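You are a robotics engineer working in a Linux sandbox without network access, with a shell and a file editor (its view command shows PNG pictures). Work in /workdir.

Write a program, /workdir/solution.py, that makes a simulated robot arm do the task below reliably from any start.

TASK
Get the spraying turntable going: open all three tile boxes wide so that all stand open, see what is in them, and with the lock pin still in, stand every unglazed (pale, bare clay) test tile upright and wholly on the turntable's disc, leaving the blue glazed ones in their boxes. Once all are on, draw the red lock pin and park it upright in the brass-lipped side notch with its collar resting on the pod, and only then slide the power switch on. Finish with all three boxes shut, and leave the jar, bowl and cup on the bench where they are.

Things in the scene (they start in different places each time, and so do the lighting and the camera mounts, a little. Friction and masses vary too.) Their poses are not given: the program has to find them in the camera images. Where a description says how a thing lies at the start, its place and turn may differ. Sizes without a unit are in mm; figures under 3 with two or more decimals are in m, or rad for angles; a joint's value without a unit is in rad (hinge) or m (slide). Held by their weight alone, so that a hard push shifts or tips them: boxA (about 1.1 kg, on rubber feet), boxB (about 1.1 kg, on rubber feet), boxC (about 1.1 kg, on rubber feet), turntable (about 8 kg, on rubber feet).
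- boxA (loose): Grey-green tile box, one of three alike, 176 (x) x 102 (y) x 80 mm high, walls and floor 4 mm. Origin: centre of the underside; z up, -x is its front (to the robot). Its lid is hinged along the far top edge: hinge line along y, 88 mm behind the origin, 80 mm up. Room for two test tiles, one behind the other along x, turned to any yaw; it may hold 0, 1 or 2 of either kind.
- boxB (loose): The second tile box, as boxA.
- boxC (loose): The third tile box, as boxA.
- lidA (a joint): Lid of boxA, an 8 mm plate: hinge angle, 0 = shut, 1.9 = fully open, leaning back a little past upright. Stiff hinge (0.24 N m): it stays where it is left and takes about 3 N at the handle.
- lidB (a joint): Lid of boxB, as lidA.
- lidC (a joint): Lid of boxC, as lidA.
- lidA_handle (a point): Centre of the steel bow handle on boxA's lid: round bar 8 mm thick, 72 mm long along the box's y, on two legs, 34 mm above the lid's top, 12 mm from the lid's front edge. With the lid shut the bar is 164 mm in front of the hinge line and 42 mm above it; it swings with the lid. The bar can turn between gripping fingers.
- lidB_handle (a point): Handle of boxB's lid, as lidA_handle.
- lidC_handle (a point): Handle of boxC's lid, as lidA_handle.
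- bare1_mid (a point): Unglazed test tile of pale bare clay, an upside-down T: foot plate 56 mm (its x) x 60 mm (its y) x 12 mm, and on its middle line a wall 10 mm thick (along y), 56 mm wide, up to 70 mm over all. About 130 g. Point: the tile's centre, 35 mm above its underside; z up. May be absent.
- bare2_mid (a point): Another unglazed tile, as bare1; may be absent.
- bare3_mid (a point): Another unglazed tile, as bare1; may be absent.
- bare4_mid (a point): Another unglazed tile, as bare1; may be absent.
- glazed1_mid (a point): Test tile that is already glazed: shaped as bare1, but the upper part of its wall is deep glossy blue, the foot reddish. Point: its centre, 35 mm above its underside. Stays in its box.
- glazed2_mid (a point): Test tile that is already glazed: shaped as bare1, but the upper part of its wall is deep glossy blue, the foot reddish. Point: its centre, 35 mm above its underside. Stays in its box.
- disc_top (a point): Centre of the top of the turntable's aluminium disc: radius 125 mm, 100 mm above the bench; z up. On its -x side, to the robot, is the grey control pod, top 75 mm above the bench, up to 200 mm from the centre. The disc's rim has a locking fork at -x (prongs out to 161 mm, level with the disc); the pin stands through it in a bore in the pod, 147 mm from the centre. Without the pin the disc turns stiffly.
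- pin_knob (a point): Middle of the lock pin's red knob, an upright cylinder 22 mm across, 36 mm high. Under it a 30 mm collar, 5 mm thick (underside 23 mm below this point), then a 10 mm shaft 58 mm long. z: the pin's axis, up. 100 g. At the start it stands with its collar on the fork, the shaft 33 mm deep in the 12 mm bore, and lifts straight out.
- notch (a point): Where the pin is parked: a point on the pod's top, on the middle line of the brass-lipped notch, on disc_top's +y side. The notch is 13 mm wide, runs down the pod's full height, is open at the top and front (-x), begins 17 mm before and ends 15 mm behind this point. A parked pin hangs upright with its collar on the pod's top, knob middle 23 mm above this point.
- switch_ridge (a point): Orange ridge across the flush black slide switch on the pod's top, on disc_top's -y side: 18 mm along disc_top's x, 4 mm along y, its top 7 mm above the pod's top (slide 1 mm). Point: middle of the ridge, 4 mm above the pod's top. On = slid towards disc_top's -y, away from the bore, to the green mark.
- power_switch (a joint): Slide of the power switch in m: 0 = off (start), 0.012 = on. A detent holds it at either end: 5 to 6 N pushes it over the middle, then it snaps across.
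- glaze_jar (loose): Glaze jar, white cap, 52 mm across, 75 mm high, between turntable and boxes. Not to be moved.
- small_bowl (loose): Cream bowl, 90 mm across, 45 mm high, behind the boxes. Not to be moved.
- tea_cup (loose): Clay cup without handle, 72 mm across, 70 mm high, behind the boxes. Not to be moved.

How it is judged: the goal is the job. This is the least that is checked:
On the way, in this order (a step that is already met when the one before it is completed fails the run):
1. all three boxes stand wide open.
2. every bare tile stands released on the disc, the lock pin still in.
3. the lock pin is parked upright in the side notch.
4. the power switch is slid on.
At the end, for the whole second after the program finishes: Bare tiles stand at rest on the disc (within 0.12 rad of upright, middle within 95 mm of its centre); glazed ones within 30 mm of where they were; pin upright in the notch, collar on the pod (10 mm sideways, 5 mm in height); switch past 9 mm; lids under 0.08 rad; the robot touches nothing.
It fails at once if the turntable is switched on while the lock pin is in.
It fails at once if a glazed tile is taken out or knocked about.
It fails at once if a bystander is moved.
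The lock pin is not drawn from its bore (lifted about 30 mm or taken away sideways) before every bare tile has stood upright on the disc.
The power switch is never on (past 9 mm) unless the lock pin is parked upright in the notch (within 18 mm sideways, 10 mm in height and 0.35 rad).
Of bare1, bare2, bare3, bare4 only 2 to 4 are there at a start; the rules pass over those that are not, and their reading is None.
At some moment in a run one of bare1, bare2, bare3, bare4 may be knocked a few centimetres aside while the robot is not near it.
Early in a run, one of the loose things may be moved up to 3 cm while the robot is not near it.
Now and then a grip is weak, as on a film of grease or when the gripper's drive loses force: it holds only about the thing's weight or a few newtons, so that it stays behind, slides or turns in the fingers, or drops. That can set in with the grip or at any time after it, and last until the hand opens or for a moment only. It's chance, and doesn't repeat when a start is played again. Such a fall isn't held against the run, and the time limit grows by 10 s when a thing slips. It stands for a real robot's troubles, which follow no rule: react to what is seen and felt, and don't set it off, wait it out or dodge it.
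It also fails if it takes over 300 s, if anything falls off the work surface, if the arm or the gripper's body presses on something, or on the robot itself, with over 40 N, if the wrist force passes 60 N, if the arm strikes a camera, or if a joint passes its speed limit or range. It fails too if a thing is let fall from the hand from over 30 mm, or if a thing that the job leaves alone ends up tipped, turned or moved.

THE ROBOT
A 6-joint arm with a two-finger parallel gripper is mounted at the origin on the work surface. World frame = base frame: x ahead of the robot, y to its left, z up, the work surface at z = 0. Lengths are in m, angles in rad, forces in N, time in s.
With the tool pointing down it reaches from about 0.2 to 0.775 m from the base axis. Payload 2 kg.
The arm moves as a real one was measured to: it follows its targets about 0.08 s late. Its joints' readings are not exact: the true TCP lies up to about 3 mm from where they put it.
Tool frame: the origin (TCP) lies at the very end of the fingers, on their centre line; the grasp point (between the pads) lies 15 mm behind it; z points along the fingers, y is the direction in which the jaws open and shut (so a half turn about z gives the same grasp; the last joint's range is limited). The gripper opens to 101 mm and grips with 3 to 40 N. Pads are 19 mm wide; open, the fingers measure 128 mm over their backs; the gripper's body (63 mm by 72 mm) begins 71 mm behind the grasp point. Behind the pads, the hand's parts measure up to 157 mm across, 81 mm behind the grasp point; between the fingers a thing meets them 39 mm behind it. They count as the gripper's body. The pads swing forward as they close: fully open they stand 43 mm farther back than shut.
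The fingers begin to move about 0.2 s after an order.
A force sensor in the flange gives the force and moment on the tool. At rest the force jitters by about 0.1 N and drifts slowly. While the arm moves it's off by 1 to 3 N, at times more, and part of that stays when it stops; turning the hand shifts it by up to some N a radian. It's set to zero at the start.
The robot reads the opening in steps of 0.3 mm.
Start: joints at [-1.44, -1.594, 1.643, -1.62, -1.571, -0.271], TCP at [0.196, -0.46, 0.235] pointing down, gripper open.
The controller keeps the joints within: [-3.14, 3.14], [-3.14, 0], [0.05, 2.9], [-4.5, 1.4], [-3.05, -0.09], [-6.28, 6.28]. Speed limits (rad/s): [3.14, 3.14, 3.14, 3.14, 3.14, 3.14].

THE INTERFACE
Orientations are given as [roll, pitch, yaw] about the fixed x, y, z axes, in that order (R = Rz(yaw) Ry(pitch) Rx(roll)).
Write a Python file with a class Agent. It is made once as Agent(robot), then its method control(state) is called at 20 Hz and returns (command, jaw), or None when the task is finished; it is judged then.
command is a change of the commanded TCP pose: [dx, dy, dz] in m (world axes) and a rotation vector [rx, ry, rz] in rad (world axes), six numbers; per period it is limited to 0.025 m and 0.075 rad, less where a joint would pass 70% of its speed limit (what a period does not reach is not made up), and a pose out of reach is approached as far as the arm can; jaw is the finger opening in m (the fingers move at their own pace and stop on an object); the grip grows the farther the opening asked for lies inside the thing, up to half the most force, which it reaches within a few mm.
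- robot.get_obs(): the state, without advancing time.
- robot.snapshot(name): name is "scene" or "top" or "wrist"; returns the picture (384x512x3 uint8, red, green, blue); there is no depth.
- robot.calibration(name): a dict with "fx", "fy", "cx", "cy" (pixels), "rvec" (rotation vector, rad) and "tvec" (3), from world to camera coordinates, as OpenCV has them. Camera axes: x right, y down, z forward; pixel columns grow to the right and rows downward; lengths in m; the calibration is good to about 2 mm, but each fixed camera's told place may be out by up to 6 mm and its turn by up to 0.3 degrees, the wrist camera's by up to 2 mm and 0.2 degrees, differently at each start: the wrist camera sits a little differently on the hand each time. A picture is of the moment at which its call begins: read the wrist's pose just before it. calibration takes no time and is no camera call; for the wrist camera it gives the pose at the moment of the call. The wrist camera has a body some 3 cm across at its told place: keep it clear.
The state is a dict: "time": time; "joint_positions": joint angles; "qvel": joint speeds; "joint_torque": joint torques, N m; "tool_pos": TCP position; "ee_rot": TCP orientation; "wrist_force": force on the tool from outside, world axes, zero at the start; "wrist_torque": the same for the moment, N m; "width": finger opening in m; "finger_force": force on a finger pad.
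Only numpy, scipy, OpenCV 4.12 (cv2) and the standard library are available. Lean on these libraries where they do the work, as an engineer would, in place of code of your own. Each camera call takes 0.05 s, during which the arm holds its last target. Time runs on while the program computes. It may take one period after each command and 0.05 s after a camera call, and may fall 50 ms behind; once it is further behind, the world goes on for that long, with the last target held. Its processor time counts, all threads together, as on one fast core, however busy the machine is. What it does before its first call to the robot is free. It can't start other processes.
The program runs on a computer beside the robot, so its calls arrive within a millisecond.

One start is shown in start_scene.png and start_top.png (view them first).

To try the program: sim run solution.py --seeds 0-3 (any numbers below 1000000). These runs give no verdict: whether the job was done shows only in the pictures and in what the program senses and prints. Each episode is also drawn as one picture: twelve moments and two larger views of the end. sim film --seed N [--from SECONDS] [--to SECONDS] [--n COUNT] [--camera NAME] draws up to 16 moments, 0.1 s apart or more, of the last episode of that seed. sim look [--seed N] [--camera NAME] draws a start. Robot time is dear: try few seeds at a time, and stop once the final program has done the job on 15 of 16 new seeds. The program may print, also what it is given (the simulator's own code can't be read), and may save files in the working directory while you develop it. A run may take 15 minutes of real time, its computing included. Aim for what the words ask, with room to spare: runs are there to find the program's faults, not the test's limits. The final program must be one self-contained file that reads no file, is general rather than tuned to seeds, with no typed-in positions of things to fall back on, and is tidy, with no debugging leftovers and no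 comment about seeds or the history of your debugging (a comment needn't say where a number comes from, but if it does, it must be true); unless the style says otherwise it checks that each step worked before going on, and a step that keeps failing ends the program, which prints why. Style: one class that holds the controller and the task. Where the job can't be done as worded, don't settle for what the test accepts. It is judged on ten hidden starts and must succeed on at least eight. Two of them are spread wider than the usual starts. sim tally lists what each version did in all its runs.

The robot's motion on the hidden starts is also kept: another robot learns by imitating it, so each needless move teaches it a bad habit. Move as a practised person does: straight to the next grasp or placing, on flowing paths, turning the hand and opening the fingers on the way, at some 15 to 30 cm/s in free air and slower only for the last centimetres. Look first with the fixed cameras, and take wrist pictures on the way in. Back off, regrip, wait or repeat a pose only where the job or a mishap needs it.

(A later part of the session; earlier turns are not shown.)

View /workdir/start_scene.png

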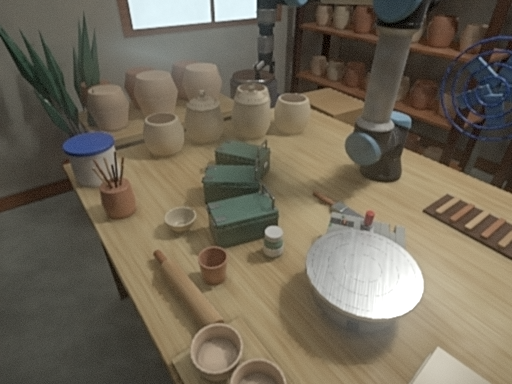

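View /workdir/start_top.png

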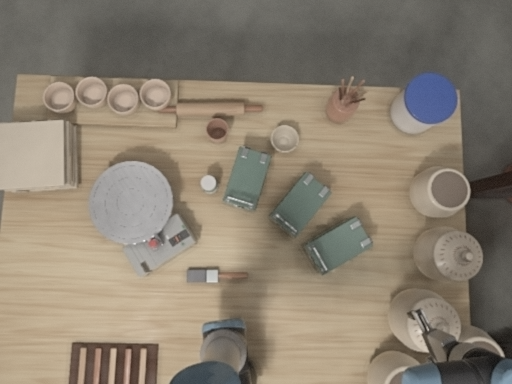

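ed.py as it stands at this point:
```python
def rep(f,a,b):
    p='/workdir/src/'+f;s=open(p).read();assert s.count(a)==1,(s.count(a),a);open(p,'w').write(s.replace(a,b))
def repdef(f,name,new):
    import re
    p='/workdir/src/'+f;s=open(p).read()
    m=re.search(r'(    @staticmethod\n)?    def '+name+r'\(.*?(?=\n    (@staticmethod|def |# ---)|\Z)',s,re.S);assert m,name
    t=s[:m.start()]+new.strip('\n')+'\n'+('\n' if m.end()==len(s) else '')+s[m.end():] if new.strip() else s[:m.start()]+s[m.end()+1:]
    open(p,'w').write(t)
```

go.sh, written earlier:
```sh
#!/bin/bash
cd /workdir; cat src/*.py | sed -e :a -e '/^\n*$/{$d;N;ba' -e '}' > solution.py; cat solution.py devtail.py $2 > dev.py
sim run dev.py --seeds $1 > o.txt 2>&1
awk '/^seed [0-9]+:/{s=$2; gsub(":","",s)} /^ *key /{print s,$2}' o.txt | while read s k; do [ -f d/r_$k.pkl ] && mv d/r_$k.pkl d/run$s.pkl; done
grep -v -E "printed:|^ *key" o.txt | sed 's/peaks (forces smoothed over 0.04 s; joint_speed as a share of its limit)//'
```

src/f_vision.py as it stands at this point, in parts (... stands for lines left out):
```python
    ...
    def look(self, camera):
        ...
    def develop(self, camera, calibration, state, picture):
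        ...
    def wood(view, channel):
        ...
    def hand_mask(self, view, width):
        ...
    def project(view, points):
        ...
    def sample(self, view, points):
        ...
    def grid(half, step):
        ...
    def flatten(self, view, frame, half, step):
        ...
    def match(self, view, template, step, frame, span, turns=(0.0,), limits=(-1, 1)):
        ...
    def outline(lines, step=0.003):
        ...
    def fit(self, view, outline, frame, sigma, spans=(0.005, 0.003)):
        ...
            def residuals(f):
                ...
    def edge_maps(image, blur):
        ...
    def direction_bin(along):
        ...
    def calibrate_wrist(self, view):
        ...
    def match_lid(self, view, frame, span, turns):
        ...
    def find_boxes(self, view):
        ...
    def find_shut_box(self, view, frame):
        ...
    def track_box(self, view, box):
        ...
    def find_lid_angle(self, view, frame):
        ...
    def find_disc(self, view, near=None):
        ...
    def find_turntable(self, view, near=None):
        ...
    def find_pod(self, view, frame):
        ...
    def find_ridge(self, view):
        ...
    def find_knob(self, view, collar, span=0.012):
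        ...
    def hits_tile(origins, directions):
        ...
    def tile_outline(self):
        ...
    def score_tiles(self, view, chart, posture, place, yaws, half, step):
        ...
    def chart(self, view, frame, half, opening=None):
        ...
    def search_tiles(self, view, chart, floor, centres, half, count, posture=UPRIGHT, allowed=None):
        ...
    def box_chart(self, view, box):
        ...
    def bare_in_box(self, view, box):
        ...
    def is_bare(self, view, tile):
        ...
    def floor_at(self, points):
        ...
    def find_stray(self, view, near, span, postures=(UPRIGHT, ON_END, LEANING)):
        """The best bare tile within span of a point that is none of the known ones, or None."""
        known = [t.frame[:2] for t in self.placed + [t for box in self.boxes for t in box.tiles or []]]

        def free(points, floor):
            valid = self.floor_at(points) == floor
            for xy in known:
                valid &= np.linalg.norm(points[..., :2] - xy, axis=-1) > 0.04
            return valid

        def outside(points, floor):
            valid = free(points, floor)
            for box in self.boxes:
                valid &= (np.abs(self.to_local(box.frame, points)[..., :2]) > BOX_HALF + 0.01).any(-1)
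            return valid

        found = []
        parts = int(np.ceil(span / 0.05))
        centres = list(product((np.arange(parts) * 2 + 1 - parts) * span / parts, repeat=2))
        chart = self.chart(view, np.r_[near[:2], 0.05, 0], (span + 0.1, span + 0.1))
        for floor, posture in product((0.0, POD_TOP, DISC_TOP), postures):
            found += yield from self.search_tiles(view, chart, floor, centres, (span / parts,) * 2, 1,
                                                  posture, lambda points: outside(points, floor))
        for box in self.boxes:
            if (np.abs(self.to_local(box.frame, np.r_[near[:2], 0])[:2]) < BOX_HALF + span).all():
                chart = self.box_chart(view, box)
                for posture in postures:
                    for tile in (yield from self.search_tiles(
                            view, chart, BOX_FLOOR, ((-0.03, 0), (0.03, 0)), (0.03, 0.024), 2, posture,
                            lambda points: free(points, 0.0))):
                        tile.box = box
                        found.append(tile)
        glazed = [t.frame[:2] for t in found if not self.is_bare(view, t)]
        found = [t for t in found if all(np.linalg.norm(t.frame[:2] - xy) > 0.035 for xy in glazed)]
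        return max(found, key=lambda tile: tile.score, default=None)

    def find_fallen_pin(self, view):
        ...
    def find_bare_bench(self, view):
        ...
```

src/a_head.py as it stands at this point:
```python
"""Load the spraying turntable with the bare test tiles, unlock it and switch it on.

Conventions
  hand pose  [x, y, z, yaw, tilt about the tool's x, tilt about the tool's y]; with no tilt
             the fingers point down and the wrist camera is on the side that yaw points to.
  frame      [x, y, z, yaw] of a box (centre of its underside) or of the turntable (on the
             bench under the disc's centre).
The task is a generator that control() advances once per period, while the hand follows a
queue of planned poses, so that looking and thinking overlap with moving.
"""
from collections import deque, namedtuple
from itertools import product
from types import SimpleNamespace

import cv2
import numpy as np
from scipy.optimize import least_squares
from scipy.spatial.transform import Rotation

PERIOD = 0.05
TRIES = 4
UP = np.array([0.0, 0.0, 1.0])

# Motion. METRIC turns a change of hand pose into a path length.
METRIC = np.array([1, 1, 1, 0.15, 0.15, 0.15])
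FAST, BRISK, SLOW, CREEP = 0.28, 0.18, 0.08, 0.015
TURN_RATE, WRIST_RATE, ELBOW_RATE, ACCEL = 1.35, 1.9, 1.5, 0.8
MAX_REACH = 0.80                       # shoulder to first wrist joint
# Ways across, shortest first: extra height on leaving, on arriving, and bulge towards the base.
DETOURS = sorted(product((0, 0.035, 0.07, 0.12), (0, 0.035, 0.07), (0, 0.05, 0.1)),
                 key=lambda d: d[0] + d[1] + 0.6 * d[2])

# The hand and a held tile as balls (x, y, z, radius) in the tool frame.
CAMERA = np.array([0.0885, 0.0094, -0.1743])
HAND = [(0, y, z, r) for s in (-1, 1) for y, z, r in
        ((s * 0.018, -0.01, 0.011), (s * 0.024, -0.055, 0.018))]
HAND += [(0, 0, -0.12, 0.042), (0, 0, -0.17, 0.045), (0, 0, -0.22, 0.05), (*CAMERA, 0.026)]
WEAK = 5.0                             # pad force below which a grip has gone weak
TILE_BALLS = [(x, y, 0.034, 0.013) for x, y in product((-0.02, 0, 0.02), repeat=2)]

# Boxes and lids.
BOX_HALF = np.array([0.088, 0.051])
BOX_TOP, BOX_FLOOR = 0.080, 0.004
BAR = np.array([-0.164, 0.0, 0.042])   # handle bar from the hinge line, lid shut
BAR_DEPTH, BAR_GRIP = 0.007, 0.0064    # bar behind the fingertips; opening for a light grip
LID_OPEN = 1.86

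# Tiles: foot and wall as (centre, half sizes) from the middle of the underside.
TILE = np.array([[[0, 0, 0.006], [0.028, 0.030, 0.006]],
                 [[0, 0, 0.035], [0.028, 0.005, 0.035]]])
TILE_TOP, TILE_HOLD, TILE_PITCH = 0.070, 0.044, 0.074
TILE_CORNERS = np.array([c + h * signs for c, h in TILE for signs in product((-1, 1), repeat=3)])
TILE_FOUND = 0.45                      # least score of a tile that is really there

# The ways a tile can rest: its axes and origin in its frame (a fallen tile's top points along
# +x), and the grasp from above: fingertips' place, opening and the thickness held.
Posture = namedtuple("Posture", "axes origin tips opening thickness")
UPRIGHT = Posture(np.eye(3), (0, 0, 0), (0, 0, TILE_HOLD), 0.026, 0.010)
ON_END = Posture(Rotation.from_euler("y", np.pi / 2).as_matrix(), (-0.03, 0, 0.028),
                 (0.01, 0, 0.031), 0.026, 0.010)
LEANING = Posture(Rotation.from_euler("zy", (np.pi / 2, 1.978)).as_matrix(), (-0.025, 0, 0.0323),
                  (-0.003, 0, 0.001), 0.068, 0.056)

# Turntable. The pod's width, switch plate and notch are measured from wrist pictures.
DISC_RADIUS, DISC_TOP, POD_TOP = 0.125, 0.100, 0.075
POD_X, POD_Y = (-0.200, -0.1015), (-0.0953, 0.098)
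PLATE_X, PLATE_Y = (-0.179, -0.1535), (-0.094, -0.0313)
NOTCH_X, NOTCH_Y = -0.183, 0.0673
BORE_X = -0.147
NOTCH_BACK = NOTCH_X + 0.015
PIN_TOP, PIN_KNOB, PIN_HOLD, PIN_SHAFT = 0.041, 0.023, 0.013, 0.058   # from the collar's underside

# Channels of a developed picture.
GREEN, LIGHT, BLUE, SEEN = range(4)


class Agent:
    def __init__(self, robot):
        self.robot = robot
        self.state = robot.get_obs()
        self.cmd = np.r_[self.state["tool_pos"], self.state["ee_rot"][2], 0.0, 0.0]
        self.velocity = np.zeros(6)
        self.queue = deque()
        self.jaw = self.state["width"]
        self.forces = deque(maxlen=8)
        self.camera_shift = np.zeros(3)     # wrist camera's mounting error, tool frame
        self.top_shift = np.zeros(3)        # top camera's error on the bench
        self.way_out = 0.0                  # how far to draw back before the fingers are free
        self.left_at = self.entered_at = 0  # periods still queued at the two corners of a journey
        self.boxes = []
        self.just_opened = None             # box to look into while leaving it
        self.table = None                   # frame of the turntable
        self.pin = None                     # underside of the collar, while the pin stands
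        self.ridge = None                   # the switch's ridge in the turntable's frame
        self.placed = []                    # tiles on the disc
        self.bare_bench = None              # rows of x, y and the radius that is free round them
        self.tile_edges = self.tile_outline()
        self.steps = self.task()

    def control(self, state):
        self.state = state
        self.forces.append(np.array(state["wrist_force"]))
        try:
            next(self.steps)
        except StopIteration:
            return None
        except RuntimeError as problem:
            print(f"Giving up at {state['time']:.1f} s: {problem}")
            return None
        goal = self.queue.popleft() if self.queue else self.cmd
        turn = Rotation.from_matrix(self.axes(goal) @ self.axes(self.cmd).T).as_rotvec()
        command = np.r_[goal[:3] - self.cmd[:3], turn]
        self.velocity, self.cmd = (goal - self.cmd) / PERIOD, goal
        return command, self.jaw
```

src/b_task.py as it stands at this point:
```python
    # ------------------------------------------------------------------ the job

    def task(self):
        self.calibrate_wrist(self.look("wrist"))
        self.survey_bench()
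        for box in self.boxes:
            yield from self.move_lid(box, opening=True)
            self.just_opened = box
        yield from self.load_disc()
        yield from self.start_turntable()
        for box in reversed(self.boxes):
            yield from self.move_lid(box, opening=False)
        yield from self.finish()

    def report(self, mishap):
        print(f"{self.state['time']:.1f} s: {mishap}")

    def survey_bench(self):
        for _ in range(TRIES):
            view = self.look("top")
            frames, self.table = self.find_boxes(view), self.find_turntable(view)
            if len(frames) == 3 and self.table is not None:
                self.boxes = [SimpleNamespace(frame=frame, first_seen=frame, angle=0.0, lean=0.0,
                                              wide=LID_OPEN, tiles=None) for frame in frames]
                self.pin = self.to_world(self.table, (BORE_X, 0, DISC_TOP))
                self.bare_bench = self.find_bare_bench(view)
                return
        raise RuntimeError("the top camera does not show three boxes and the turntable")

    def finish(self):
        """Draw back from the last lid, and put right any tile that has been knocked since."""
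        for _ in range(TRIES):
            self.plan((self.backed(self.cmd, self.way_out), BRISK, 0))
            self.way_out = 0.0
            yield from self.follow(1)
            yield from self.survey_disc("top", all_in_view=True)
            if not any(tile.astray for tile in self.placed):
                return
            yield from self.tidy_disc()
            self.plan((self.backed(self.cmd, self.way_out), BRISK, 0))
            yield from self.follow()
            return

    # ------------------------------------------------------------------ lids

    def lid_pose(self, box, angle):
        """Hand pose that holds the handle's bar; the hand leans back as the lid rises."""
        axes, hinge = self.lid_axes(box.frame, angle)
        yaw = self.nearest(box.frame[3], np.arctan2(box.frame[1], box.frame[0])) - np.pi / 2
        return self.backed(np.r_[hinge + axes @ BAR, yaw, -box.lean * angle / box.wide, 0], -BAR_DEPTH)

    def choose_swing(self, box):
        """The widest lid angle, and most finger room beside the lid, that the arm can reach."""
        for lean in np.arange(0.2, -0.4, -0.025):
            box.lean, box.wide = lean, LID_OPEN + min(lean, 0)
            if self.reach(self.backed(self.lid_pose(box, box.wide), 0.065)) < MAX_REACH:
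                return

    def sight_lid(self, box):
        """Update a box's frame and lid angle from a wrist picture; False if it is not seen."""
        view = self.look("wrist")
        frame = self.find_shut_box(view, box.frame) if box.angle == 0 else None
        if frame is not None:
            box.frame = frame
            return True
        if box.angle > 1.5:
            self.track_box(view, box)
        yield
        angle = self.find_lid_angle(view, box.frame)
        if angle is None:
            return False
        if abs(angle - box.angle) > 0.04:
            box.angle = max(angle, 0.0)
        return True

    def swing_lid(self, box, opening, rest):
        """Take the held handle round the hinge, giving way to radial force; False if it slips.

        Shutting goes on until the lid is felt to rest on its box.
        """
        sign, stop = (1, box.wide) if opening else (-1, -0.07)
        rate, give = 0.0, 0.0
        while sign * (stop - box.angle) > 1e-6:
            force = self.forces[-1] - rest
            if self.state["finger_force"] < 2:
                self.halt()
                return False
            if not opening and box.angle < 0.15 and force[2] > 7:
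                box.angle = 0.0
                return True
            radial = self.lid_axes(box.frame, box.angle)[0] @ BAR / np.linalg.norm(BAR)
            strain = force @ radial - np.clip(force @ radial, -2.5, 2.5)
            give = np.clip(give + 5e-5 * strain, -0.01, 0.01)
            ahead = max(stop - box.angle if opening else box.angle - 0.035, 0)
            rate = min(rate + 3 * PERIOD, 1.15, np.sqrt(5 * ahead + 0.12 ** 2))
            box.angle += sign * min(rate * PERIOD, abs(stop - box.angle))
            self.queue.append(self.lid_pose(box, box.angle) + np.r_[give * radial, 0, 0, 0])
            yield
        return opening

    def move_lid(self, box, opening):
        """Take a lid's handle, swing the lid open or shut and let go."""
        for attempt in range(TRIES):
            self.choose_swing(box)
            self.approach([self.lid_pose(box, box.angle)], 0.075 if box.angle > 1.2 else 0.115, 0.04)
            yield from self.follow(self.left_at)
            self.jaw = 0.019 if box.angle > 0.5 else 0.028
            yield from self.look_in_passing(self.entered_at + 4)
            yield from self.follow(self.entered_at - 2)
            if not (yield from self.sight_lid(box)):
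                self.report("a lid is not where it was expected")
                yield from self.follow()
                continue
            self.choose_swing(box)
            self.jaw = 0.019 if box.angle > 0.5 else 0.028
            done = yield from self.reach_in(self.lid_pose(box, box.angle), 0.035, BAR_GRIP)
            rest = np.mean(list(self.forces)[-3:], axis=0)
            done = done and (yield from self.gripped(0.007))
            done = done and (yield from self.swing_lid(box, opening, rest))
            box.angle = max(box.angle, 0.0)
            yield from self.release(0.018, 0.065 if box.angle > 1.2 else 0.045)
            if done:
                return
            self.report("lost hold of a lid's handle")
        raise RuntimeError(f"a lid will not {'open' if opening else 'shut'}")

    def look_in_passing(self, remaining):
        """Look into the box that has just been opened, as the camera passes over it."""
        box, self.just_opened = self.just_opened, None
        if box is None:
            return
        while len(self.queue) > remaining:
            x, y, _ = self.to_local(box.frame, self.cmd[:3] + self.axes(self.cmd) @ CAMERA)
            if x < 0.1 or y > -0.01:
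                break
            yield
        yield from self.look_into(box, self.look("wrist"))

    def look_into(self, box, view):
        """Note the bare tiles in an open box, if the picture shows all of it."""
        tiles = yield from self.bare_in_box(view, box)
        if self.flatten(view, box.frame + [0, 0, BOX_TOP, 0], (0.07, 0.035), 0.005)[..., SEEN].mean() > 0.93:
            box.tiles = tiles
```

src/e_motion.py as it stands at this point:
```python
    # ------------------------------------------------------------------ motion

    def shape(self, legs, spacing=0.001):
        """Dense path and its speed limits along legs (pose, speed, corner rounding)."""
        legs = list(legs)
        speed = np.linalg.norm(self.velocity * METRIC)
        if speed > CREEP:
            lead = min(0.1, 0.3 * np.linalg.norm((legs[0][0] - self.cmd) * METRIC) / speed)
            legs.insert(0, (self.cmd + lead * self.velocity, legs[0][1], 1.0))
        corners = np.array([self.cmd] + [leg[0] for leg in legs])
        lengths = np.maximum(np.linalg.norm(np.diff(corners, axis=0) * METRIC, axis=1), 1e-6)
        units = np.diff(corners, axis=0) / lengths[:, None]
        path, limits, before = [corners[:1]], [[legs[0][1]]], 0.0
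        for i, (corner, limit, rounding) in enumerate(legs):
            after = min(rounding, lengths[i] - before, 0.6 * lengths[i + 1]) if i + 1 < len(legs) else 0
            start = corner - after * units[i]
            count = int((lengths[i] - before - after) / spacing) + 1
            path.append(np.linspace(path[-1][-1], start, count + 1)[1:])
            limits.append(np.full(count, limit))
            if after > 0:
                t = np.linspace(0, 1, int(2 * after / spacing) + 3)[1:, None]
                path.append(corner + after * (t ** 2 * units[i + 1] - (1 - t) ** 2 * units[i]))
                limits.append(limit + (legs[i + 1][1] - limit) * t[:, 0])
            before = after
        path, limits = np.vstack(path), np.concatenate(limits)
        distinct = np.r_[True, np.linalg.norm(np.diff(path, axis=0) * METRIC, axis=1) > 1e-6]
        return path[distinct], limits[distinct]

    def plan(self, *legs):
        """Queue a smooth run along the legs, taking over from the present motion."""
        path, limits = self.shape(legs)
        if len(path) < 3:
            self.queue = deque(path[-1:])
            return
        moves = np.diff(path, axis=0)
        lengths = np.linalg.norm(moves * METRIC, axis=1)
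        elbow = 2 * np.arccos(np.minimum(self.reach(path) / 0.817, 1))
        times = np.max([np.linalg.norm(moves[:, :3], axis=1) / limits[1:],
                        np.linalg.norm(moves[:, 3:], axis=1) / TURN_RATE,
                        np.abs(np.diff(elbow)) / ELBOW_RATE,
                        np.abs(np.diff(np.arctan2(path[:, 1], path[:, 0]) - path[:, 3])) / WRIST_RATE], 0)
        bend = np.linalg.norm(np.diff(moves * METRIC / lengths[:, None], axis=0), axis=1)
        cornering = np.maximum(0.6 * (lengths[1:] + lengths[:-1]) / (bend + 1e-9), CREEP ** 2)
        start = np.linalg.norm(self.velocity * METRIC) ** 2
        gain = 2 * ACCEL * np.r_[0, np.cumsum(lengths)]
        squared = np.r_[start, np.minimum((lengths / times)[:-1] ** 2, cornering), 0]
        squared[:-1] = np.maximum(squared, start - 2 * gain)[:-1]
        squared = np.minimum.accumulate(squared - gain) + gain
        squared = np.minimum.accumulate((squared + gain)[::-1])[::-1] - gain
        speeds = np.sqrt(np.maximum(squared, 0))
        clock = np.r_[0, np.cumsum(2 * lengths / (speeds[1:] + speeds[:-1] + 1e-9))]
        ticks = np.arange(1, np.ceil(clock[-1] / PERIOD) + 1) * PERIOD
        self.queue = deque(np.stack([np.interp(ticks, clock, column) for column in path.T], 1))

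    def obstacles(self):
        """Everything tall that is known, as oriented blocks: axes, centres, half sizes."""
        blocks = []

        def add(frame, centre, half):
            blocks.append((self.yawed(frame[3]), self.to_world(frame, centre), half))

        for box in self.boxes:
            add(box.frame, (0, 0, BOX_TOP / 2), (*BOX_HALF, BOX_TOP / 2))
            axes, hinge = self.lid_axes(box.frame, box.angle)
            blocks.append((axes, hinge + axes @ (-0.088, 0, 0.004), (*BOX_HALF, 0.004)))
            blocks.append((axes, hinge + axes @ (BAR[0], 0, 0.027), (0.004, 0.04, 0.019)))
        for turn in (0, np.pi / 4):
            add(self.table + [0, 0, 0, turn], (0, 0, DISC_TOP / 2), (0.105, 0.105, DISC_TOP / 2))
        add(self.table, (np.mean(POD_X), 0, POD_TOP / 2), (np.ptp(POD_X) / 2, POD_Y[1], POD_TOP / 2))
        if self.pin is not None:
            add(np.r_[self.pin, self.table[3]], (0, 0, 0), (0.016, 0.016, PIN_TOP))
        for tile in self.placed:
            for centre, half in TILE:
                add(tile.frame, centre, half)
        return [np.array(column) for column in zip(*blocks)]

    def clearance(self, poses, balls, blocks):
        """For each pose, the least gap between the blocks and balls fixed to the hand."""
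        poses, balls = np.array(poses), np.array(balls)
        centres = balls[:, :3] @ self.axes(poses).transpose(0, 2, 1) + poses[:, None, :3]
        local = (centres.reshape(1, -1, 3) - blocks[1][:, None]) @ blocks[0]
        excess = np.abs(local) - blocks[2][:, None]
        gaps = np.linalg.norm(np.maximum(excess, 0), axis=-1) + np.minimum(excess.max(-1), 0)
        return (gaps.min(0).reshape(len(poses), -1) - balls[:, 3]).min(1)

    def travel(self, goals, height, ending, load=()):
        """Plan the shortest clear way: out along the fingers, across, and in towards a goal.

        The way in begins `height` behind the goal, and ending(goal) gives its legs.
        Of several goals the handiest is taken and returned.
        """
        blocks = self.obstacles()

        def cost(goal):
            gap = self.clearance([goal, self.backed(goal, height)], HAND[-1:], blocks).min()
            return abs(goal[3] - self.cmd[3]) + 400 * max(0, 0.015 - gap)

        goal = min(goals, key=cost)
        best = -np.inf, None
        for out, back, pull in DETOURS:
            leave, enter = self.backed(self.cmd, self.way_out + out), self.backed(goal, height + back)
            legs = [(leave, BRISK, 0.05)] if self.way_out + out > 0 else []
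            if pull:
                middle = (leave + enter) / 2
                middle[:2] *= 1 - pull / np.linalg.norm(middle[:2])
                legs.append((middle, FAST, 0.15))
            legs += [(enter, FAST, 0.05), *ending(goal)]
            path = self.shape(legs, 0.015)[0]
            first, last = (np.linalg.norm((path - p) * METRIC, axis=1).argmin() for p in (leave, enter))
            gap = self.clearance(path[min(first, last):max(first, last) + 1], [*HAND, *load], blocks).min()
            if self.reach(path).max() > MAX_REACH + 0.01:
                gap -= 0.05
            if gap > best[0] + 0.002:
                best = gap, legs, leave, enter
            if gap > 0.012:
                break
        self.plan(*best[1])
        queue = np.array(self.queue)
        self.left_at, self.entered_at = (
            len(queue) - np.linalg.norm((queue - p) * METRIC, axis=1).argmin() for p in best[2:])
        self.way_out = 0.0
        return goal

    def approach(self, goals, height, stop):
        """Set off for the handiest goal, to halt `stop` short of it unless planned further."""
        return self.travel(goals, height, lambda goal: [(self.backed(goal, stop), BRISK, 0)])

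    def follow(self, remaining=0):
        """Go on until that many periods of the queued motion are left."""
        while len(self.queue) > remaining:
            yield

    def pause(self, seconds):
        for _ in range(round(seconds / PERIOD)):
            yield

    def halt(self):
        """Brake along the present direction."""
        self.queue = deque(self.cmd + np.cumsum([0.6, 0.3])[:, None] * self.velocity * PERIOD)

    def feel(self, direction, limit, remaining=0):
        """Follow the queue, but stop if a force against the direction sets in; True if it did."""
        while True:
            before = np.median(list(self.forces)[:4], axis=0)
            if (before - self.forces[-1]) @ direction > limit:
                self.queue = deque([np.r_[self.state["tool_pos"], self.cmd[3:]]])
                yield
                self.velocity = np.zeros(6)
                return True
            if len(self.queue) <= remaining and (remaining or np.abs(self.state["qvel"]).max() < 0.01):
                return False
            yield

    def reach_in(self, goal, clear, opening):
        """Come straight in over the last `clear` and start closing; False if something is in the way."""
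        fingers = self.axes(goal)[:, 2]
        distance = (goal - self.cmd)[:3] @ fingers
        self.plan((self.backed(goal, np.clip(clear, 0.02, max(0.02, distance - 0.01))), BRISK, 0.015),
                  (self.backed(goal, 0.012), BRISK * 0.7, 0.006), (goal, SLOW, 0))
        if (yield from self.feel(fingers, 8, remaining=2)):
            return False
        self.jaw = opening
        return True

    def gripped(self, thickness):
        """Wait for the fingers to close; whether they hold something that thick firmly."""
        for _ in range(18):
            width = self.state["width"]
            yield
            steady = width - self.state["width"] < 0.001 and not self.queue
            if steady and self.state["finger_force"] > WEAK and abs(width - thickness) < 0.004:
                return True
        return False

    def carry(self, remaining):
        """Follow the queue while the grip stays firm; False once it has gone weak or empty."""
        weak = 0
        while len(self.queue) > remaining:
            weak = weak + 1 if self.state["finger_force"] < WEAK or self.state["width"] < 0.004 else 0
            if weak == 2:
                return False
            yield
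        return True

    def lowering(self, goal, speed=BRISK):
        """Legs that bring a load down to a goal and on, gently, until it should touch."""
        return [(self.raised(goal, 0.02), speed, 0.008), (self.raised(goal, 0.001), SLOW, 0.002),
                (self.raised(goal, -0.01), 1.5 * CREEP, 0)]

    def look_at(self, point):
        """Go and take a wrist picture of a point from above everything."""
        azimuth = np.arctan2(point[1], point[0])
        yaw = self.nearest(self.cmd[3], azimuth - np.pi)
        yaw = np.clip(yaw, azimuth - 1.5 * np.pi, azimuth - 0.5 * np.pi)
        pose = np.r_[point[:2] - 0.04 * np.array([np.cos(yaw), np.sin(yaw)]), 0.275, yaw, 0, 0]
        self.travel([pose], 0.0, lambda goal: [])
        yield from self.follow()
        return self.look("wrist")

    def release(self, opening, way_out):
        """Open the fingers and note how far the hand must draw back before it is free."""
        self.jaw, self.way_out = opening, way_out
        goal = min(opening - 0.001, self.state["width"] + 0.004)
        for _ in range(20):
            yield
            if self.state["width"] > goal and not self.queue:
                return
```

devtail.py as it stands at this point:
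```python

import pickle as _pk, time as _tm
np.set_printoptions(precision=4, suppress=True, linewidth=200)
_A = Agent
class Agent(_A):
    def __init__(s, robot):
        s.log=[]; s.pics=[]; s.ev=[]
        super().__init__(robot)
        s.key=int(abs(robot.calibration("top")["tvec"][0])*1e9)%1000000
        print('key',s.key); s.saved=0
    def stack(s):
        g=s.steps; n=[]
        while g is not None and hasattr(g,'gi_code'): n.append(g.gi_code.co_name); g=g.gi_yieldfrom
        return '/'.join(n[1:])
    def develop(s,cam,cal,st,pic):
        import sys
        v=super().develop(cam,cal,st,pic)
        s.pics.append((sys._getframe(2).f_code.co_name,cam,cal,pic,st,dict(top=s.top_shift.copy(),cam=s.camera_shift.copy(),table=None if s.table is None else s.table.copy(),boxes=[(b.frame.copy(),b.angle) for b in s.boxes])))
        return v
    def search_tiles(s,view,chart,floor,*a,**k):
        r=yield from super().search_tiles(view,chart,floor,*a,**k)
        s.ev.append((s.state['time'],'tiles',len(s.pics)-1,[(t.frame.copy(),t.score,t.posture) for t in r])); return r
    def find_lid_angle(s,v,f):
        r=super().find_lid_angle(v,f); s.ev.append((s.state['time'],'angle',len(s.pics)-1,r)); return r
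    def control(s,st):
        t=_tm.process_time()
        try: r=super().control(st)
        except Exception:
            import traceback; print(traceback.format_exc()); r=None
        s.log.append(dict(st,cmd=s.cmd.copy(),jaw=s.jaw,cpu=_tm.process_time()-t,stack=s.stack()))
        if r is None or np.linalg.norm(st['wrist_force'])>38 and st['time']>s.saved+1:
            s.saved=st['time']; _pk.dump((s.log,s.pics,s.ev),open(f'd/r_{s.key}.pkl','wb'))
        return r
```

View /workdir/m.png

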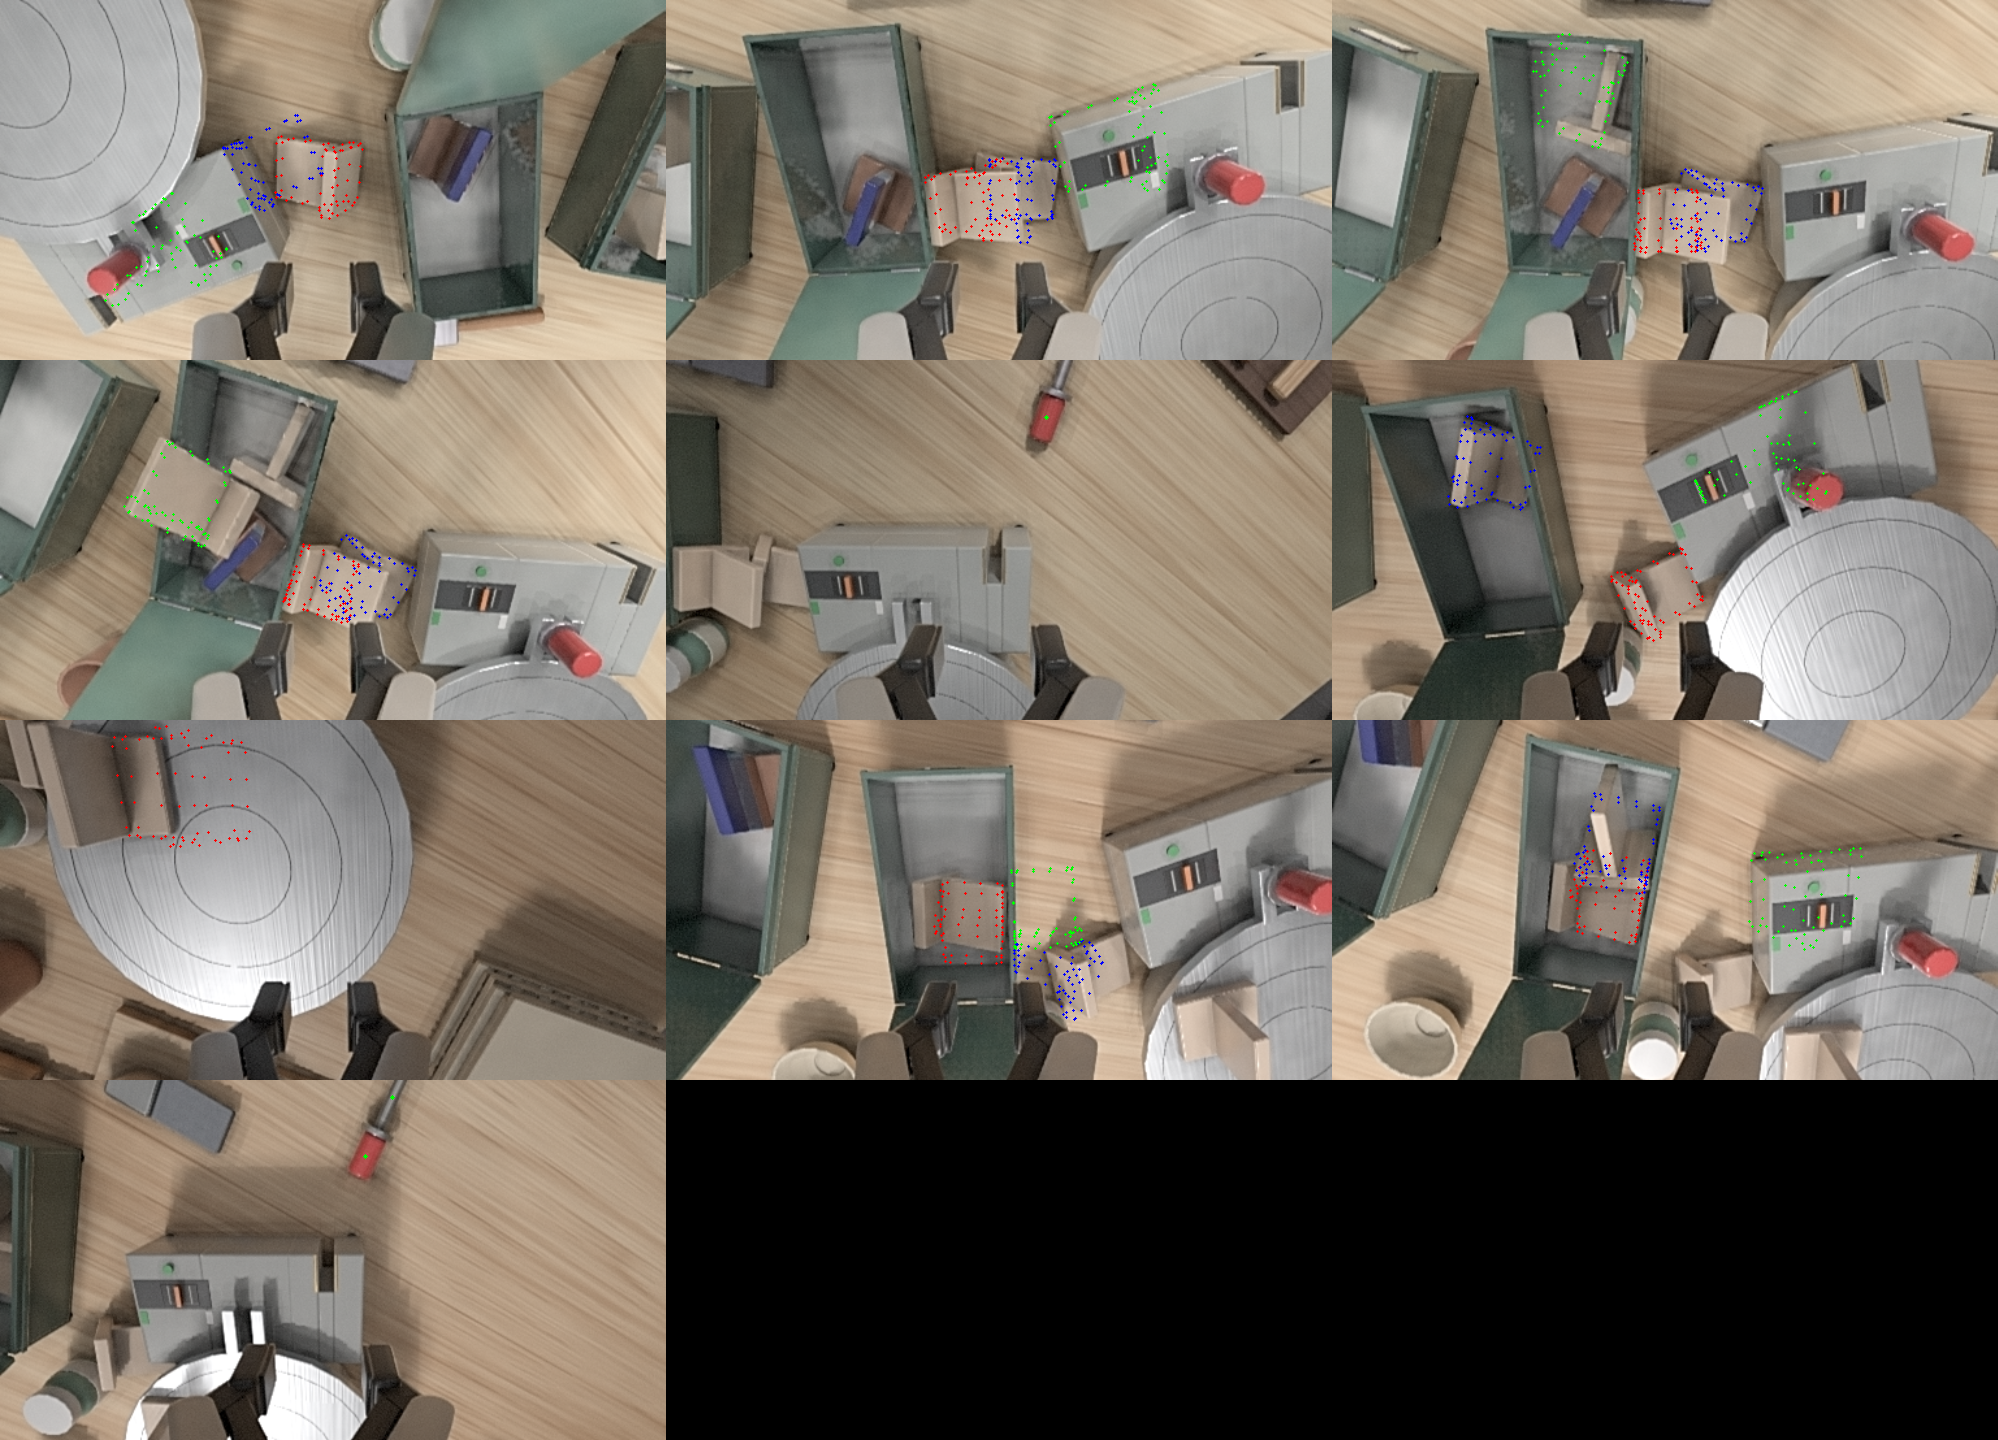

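```bash
cd /workdir; python3 - <<'E'
from ed import *
rep('f_vision.py',"found = [t for t in found if all(np.linalg.norm(t.frame[:2] - xy) > 0.035 for xy in glazed)]","""found = [t for t in found if t.score > STRAY_FOUND
                 and all(np.linalg.norm(t.frame[:2] - xy) > 0.035 for xy in glazed)]""")
rep('a_head.py',"TILE_FOUND = 0.45                      # least score of a tile that is really there","TILE_FOUND, STRAY_FOUND = 0.45, 0.62   # least score of a real tile: expected, or among clutter")
repdef('b_task.py','finish','''
    def finish(self):
        """Draw back from the last lid, and put right any tile that has been knocked since."""
        yield from self.withdraw()
        yield from self.survey_disc("top", all_in_view=True)
        yield from self.tidy_disc()
        yield from self.withdraw()
''')
rep('e_motion.py','''    def follow(''','''    def withdraw(self):
        """Draw back until the fingers are free, and stop."""
        self.plan((self.backed(self.cmd, self.way_out), BRISK, 0))
        self.way_out = 0.0
        yield from self.follow()

    def follow(''')
s=open('devtail.py').read().replace("t.score,t.posture)","t.score,[UPRIGHT is t.posture,ON_END is t.posture])");open('devtail.py','w').write(s)
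E
cat > inj.py <<'E'

_B=Agent
class Agent(_B):
    n=0; t0=None; act=None
    def control(s,st):
        r=super().control(st)
        if r is None: return r
        k=s.stack()
        hold=('set_down' in k or 'hang_pin' in k) and s.jaw<.015
        if hold and s.t0 is None: s.t0=st['time']; s.act=PLAN[s.key].get(s.n); s.n+=1
        if not hold: s.t0=None
        if hold and s.act and st['time']>s.t0+s.act[0]: return r[0],s.act[1]
        return r
E
for s in 1 2 7; do python3 - <<E
import pickle
l,p,e=pickle.load(open('d/run$s.pkl','rb'));print($s,int(abs(p[1][2]['tvec'][0])*1e9)%1000000)
E
done; ./go.sh 1
```

```text
1 475287
2 731323
7 391902
seed 1: ran (62.35 s)
  : {'wrist_N': 25.02, 'joint_speed': 0.52}
    54.1 s: a tile is no longer well on the disc
seed 1 drawn, picture: /workdir/pics/film_41_1.png
1 run
```

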